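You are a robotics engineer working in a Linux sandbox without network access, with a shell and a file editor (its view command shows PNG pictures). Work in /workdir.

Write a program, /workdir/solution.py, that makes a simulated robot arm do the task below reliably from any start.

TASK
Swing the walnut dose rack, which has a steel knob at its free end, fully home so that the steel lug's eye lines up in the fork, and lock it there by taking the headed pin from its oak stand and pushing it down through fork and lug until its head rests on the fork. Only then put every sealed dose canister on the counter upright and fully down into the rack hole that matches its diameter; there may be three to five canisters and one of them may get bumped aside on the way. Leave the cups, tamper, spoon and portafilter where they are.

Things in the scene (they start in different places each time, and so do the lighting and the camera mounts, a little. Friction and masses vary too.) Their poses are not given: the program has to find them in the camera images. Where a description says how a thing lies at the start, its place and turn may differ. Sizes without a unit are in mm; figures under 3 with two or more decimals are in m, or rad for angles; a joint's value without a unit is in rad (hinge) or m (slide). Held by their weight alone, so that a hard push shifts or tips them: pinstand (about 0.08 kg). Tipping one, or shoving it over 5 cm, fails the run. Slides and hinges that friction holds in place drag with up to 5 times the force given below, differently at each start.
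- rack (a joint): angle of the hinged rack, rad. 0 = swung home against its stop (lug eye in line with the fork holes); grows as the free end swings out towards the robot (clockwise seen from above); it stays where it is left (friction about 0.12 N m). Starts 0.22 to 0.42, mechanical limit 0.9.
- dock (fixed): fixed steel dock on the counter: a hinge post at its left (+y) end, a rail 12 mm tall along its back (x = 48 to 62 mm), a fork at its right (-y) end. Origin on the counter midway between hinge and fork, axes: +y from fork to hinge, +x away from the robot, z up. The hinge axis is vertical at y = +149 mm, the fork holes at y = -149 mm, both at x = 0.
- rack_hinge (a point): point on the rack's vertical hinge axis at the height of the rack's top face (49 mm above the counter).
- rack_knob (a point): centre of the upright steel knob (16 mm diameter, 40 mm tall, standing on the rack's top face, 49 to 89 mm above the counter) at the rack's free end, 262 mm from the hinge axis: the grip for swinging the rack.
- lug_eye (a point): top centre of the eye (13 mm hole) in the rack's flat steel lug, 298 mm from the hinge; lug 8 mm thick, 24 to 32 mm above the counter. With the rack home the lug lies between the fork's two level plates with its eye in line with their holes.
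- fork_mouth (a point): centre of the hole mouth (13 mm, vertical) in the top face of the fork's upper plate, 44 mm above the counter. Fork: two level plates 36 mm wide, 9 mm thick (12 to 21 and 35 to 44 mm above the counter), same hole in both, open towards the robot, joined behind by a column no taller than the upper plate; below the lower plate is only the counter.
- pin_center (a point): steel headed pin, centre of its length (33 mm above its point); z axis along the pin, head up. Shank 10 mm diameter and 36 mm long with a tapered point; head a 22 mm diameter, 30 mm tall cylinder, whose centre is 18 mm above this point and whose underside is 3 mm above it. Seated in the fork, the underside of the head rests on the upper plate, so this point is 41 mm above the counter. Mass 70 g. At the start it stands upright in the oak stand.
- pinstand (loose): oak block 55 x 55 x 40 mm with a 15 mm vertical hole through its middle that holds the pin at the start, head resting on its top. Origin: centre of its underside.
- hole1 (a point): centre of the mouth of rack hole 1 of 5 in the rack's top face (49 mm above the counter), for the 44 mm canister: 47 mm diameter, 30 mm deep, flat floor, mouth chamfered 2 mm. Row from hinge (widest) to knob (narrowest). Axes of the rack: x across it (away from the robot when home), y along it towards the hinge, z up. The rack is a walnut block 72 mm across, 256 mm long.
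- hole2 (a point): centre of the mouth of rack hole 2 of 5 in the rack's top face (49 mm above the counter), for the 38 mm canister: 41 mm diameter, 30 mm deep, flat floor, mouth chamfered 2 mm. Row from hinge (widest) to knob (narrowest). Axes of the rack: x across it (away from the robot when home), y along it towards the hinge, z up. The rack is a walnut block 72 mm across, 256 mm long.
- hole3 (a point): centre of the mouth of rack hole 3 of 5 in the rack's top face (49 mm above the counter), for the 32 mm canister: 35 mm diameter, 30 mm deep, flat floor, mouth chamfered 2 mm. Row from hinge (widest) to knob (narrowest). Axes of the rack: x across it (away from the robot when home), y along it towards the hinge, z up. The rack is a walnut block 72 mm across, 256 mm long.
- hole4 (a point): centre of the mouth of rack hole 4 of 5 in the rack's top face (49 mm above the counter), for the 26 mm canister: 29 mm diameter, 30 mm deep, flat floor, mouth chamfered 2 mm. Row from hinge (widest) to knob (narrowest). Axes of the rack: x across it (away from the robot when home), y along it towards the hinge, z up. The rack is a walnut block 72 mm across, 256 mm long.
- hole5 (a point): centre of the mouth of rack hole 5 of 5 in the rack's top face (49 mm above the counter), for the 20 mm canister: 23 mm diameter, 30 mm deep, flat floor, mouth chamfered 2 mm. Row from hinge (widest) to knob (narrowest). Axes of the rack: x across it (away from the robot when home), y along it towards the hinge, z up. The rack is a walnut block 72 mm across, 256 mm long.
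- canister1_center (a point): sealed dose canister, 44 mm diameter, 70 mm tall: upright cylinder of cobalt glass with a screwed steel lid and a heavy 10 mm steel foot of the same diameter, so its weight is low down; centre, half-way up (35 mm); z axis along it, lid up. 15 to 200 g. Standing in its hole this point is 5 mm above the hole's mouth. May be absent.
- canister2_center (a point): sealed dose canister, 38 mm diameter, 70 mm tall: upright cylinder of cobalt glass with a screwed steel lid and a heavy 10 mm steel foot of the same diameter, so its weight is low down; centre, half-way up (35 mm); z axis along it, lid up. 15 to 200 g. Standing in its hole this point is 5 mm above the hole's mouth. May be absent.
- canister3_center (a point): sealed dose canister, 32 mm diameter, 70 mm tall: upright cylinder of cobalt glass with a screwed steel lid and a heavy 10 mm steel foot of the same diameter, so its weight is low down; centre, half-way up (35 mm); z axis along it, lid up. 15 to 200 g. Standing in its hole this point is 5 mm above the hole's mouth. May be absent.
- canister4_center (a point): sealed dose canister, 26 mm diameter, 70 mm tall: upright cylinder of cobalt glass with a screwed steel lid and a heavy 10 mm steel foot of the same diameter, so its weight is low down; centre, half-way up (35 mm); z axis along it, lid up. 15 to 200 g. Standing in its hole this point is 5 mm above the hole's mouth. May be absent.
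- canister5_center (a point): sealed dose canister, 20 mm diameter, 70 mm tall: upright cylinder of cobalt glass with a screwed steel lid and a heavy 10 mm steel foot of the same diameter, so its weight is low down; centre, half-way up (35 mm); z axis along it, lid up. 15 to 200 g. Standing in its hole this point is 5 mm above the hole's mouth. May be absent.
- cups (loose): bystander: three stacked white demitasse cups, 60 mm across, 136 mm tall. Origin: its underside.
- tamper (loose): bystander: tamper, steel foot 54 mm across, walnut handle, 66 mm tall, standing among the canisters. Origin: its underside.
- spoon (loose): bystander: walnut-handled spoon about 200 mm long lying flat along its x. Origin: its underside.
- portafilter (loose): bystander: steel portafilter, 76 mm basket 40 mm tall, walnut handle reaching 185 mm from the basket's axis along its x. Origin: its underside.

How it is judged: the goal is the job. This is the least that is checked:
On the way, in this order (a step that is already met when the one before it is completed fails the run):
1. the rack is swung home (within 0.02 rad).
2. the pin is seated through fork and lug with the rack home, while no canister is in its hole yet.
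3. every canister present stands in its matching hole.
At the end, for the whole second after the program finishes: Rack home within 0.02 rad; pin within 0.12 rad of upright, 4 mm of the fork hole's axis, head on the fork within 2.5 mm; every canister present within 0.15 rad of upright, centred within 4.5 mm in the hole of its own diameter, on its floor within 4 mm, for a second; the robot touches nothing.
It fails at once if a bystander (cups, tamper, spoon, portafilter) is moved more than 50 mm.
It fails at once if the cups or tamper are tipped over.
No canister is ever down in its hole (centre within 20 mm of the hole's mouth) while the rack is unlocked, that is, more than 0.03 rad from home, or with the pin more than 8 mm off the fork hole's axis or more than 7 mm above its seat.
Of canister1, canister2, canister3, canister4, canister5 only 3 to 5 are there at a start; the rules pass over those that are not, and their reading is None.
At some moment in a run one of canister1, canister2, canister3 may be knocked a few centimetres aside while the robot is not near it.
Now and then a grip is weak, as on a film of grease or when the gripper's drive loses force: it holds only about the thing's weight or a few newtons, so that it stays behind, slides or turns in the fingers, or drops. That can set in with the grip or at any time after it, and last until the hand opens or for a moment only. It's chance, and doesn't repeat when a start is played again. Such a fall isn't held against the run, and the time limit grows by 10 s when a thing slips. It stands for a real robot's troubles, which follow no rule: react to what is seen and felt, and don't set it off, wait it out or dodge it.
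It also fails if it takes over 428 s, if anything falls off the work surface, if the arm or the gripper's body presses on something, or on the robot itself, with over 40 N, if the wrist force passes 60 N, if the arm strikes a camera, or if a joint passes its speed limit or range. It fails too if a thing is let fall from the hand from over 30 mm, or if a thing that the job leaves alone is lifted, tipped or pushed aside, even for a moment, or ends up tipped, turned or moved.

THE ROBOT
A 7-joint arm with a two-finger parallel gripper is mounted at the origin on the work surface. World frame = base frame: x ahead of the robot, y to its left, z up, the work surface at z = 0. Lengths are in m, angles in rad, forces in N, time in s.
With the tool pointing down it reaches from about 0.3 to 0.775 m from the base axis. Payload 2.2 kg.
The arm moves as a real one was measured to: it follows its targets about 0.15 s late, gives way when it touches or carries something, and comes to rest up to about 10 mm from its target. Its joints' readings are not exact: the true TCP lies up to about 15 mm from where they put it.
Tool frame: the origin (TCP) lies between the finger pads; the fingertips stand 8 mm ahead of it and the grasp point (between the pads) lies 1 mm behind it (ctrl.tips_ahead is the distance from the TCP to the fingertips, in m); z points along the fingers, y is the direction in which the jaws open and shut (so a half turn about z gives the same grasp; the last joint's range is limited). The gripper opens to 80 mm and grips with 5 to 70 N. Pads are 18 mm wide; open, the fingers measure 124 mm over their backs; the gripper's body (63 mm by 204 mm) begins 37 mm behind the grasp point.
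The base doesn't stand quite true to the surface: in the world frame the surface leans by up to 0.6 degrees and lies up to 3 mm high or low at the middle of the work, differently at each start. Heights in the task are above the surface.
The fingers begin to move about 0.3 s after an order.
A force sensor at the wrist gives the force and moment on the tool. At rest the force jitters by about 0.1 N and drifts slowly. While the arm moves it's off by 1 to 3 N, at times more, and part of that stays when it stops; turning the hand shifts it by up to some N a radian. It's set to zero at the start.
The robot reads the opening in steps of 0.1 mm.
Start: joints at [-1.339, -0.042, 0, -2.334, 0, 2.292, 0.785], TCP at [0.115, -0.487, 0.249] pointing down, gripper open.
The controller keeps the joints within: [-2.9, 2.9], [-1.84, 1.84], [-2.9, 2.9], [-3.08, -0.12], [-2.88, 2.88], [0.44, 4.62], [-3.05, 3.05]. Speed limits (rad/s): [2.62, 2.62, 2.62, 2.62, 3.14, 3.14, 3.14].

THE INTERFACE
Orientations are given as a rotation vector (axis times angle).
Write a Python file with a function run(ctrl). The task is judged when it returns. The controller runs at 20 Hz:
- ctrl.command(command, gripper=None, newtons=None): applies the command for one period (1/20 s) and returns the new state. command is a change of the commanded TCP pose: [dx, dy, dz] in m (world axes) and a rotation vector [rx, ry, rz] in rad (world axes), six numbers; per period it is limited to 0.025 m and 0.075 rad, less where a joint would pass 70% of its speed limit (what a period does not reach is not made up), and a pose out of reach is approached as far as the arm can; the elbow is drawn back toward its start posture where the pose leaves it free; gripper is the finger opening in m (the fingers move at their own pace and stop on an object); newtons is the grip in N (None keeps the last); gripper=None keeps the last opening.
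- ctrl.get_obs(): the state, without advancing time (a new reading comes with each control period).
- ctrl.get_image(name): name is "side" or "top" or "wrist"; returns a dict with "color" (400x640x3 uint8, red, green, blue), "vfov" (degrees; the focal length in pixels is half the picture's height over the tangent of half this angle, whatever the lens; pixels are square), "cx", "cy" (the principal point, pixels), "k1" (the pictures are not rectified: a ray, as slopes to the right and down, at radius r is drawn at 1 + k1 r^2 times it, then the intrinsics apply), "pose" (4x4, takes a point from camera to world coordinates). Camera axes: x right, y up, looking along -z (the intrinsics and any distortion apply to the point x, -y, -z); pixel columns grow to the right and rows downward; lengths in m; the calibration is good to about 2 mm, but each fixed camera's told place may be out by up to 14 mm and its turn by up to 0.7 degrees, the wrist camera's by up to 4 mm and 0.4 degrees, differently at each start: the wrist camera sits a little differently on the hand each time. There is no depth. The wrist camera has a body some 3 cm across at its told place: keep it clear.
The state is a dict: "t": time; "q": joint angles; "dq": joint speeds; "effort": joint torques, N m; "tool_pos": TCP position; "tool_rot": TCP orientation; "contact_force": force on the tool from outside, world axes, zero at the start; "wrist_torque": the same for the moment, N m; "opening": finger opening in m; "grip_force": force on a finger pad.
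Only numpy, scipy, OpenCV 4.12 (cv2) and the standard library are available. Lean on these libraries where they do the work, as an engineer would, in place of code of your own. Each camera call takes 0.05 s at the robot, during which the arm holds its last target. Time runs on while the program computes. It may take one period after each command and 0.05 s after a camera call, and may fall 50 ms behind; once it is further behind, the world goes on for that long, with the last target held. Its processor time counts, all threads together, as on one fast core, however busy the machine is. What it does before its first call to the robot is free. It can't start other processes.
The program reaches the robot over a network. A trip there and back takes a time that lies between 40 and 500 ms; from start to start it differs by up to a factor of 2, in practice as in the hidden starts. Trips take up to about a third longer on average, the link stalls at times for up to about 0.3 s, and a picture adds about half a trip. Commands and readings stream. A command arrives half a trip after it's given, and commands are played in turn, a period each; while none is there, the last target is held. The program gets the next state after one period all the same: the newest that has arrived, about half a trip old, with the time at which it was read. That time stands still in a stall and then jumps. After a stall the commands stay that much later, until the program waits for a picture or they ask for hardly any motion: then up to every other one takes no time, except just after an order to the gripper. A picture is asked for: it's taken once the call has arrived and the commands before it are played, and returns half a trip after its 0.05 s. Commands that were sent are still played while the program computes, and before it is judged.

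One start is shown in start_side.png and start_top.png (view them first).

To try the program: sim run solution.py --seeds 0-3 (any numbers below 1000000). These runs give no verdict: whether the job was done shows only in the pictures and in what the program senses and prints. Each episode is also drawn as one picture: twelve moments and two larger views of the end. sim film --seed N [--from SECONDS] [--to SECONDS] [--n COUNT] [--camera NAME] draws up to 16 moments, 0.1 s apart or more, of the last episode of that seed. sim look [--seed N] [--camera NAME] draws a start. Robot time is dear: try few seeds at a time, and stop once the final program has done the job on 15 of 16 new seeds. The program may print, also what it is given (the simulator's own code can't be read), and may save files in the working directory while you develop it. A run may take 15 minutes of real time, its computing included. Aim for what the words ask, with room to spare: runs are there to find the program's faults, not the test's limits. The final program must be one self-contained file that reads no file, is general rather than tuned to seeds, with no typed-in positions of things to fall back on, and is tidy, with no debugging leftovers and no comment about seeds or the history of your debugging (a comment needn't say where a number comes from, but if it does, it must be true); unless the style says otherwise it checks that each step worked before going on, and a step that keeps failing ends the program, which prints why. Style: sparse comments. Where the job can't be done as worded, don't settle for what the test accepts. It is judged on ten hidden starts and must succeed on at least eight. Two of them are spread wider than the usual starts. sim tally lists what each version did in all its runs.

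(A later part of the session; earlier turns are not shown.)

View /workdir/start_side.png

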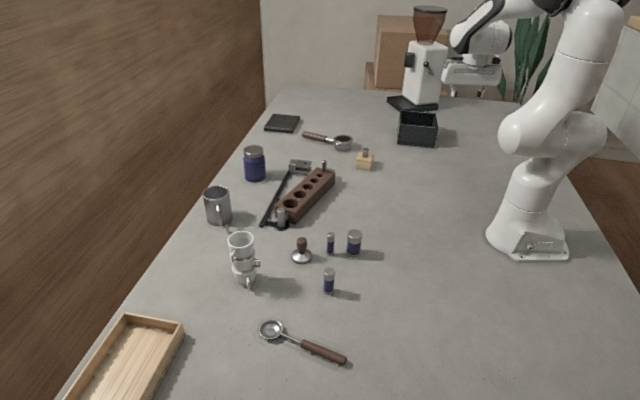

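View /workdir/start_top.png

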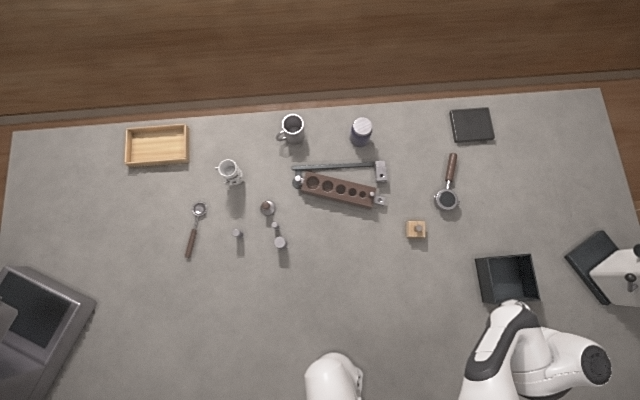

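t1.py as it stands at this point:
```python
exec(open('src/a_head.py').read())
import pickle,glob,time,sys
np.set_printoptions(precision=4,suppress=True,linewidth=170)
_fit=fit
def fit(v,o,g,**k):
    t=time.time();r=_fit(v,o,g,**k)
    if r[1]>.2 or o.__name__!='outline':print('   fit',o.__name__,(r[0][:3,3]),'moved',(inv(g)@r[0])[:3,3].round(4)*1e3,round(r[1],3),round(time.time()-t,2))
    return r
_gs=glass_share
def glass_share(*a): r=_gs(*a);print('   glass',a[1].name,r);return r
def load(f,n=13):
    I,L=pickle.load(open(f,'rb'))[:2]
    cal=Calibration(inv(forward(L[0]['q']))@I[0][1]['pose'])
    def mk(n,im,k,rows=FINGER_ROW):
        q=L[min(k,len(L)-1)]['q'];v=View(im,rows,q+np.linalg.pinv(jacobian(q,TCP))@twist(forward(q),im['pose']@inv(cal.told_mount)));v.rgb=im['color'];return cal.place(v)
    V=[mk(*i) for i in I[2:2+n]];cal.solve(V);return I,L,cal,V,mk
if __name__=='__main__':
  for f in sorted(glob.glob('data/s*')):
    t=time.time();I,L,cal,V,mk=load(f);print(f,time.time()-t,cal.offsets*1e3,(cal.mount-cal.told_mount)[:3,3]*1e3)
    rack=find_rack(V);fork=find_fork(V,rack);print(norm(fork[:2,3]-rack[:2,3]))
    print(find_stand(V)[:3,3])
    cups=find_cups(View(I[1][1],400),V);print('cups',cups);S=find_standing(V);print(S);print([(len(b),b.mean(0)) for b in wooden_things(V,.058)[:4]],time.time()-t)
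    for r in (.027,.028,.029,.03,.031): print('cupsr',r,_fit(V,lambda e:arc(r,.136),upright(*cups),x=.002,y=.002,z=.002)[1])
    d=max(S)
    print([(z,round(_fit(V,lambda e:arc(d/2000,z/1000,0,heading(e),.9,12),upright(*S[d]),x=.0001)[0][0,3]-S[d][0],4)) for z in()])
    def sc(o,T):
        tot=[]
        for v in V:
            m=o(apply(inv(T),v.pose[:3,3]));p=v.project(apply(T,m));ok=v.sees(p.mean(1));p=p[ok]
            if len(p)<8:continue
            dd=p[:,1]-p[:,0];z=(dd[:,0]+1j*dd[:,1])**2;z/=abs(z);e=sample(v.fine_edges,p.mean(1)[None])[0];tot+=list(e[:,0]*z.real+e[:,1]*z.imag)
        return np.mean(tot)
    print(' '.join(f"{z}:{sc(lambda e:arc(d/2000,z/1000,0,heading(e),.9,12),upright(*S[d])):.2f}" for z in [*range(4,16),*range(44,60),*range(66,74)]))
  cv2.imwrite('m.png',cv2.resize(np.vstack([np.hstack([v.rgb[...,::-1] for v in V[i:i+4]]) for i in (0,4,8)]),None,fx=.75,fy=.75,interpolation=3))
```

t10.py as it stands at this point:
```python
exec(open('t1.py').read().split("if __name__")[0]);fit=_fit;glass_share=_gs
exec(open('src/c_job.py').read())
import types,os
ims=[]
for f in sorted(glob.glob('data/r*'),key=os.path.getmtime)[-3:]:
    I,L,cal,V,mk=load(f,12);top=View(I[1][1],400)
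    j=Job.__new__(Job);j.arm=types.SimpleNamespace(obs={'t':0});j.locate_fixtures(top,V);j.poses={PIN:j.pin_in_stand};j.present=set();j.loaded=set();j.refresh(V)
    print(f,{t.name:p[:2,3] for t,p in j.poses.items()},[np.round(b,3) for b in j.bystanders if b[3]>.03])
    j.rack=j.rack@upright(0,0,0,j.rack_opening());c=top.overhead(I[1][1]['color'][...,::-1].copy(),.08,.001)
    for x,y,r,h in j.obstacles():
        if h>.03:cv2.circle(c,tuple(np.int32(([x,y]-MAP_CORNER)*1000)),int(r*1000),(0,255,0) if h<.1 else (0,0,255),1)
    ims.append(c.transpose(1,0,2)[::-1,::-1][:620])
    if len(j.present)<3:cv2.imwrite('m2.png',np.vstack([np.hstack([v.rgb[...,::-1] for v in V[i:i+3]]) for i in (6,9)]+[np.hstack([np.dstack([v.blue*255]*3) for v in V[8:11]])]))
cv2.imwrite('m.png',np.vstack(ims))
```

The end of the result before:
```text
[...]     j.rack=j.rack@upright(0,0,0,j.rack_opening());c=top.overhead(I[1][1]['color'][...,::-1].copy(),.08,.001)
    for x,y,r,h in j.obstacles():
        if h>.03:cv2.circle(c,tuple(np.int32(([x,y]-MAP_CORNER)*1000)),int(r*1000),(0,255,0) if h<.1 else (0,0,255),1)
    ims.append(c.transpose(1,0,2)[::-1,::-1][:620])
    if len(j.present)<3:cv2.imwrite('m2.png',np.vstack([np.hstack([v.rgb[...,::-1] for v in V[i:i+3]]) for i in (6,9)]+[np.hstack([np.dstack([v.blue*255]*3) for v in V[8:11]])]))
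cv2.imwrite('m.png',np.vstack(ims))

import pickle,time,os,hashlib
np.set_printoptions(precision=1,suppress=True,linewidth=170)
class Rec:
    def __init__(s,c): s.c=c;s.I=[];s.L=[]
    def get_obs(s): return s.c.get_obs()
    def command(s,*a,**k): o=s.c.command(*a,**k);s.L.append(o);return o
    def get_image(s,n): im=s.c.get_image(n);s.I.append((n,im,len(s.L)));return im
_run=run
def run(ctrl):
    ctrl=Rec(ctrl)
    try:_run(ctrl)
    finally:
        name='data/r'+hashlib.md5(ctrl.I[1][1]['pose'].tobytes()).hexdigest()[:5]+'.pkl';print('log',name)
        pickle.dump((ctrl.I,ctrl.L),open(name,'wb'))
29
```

```bash
cd /workdir; cat > t11.py <<'E'
exec(open('t1.py').read().split("if __name__")[0]);fit=_fit;glass_share=_gs
exec(open('src/c_job.py').read())
import types,os
ims=[]
for f in ['data/r42da4.pkl','data/rea3db.pkl','data/reedcc.pkl']:
    I,L,cal,V,mk=load(f,12);top=View(I[1][1],400)
    j=Job.__new__(Job);j.arm=types.SimpleNamespace(obs={'t':0});j.locate_fixtures(top,V);j.poses={PIN:j.pin_in_stand};j.present=set();j.loaded=set();j.refresh(V)
    print(f,{t.name:p[:2,3] for t,p in j.poses.items()},[np.round(b,3) for b in j.bystanders if b[3]>.03])
    j.rack=j.rack@upright(0,0,0,j.rack_opening());a=heading(j.rack[:2,0]);print('along',a,j.fork[:2,3],[apply(inv(j.fork),[*b[:2],0]) for b in j.bystanders if b[3]==.12])
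    ob=j.obstacles(PIN)
    for y in np.arange(-2,2.1,.2):
        p=[*j.fork[:2,3],.06,a+np.pi/2+y,0]
        g=[hand_clearance(p,.04,surface_points([o])) for o in ob];k=np.argmin(g)
        print(f"{y:.1f}",reachable(p),round(g[k]*1e3,1),ob[k])
    ims.append(cv2.resize(I[1][1]['color'][...,::-1],None,fx=1.5,fy=1.5))
cv2.imwrite('m.png',np.vstack(ims[:2]))
E
python3 t11.py
```

View /workdir/m.png

```text
calibrated on 1718 patches, median error 0.12 mm
data/r42da4.pkl {'pin': array([ 0.5401, -0.2219]), '44 mm canister': array([0.4233, 0.0948]), '38 mm canister': array([0.4384, 0.3078]), '20 mm canister': array([0.5502, 0.0903]), '26 mm canister': array([0.5052, 0.2014]), '32 mm canister': array([0.6008, 0.2722])} [array([0.7  , 0.213, 0.046, 0.136]), array([0.878, 0.094, 0.042, 0.12 ]), array([ 0.812, -0.166,  0.042,  0.12 ]), array([ 0.823, -0.102,  0.042,  0.12 ]), array([ 0.54 , -0.222,  0.038,  0.04 ]), array([ 0.645, -0.445,  0.019,  0.066]), array([0.577, 0.178, 0.019, 0.066])]
along -1.551245545708408 [ 0.6813 -0.1737] [array([-0.2634,  0.2016,  0.    ]), array([-0.005 ,  0.1311,  0.    ]), array([-0.0691,  0.1426,  0.    ])]
-2.0 True 0.0 [ 0.8122 -0.1661  0.042   0.12  ]
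-1.8 True 0.0 [ 0.8122 -0.1661  0.042   0.12  ]
-1.6 True 0.0 [ 0.8122 -0.1661  0.042   0.12  ]
-1.4 True 0.0 [ 0.8122 -0.1661  0.042   0.12  ]
-1.2 True 0.0 [ 0.8122 -0.1661  0.042   0.12  ]
-1.0 True 0.0 [ 0.8122 -0.1661  0.042   0.12  ]
-0.8 True 1.0 [ 0.6803 -0.122   0.036   0.049 ]
-0.6 True 0.2 [ 0.6806 -0.138   0.008   0.089 ]
-0.4 True 0.0 [ 0.6806 -0.138   0.008   0.089 ]
-0.2 True 0.0 [ 0.6806 -0.138   0.008   0.089 ]
-0.0 True 0.0 [ 0.6806 -0.138   0.008   0.089 ]
0.2 True 0.0 [ 0.6806 -0.138   0.008   0.089 ]
0.4 True 0.0 [ 0.6806 -0.138   0.008   0.089 ]
0.6 True 0.2 [ 0.6806 -0.138   0.008   0.089 ]
0.8 True 1.0 [ 0.6803 -0.122   0.036   0.049 ]
1.0 True 1.0 [ 0.6803 -0.122   0.036   0.049 ]
1.2 True 0.0 [ 0.8122 -0.1661  0.042   0.12  ]
1.4 True 0.0 [ 0.8122 -0.1661  0.042   0.12  ]
1.6 True 0.0 [ 0.8122 -0.1661  0.042   0.12  ]
1.8 True 0.0 [ 0.8122 -0.1661  0.042   0.12  ]
2.0 True 0.0 [ 0.8122 -0.1661  0.042   0.12  ]
calibrated on 1363 patches, median error 0.11 mm
data/rea3db.pkl {'pin': array([ 0.4182, -0.2684]), '38 mm canister': array([0.5742, 0.2301]), '32 mm canister': array([0.4715, 0.0914]), '44 mm canister': array([0.4892, 0.0123]), '26 mm canister': array([0.4914, 0.3928]), '20 mm canister': array([0.3903, 0.3897])} [array([0.688, 0.247, 0.046, 0.136]), array([ 0.812, -0.129,  0.042,  0.12 ]), array([0.854, 0.119, 0.042, 0.12 ]), array([ 0.418, -0.268,  0.038,  0.04 ]), array([ 0.665, -0.454,  0.019,  0.066]), array([0.498, 0.188, 0.019, 0.066])]
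along -1.5153451762529324 [ 0.6848 -0.1358] [array([0.0004, 0.127 , 0.    ]), array([-0.245 ,  0.1827,  0.    ])]
-2.0 True 0.0 [ 0.8116 -0.1292  0.042   0.12  ]
-1.8 True 0.0 [ 0.8116 -0.1292  0.042   0.12  ]
-1.6 True 0.0 [ 0.8116 -0.1292  0.042   0.12  ]
-1.4 True 0.0 [ 0.8116 -0.1292  0.042   0.12  ]
-1.2 True 0.0 [ 0.8116 -0.1292  0.042   0.12  ]
-1.0 True 0.0 [ 0.8116 -0.1292  0.042   0.12  ]
-0.8 True 1.0 [ 0.6819 -0.0838  0.036   0.049 ]
-0.6 True 0.4 [ 0.6828 -0.0998  0.008   0.089 ]
-0.4 True 0.0 [ 0.6828 -0.0998  0.008   0.089 ]
-0.2 True 0.0 [ 0.6828 -0.0998  0.008   0.089 ]
-0.0 True 0.0 [ 0.6828 -0.0998  0.008   0.089 ]
0.2 True 0.0 [ 0.6828 -0.0998  0.008   0.089 ]
0.4 True 0.0 [ 0.6828 -0.0998  0.008   0.089 ]
0.6 True 0.3 [ 0.6828 -0.0998  0.008   0.089 ]
0.8 True 1.0 [ 0.6819 -0.0838  0.036   0.049 ]
1.0 True 0.0 [ 0.8116 -0.1292  0.042   0.12  ]
1.2 True 0.0 [ 0.8116 -0.1292  0.042   0.12  ]
1.4 True 0.0 [ 0.8116 -0.1292  0.042   0.12  ]
1.6 True 0.0 [ 0.8116 -0.1292  0.042   0.12  ]
1.8 True 0.0 [ 0.8116 -0.1292  0.042   0.12  ]
2.0 True 0.0 [ 0.8116 -0.1292  0.042   0.12  ]
calibrated on 1516 patches, median error 0.12 mm
data/reedcc.pkl {'pin': array([ 0.4706, -0.3082]), '44 mm canister': array([0.4263, 0.271 ]), '20 mm canister': array([0.5727, 0.2831])} [array([0.699, 0.28 , 0.046, 0.136]), array([0.813, 0.081, 0.042, 0.12 ]), array([ 0.849, -0.182,  0.042,  0.12 ]), array([ 0.793, -0.16 ,  0.042,  0.12 ]), array([ 0.471, -0.308,  0.038,  0.04 ]), array([ 0.658, -0.475,  0.019,  0.066]), array([0.506, 0.187, 0.019, 0.066])]
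along -1.620989484745817 [ 0.597  -0.1388] [array([-0.2302,  0.2045,  0.    ]), array([0.0301, 0.2539, 0.    ]), array([0.0118, 0.197 , 0.    ])]
-2.0 True 1.8 [ 0.5996 -0.087   0.036   0.049 ]
-1.8 True 4.6 [ 0.5996 -0.087   0.036   0.049 ]
-1.6 True 6.0 [ 0.597  -0.1388  0.022   0.044 ]
-1.4 True 5.4 [ 0.5996 -0.087   0.036   0.049 ]
-1.2 True 2.5 [ 0.5996 -0.087   0.036   0.049 ]
-1.0 True 1.0 [ 0.5996 -0.087   0.036   0.049 ]
-0.8 True 1.0 [ 0.5996 -0.087   0.036   0.049 ]
-0.6 True 0.2 [ 0.5988 -0.103   0.008   0.089 ]
-0.4 True 0.0 [ 0.5988 -0.103   0.008   0.089 ]
-0.2 True 0.0 [ 0.5988 -0.103   0.008   0.089 ]
-0.0 True 0.0 [ 0.5988 -0.103   0.008   0.089 ]
0.2 True 0.0 [ 0.5988 -0.103   0.008   0.089 ]
0.4 True 0.0 [ 0.5988 -0.103   0.008   0.089 ]
0.6 True 0.3 [ 0.5988 -0.103   0.008   0.089 ]
0.8 True 1.0 [ 0.5996 -0.087   0.036   0.049 ]
1.0 True 1.0 [ 0.5996 -0.087   0.036   0.049 ]
1.2 True 2.7 [ 0.5996 -0.087   0.036   0.049 ]
1.4 True 5.3 [ 0.5996 -0.087   0.036   0.049 ]
1.6 True 5.9 [ 0.5996 -0.087   0.036   0.049 ]
1.8 True 4.9 [ 0.5996 -0.087   0.036   0.049 ]
2.0 True 1.6 [ 0.5996 -0.087   0.036   0.049 ]
```

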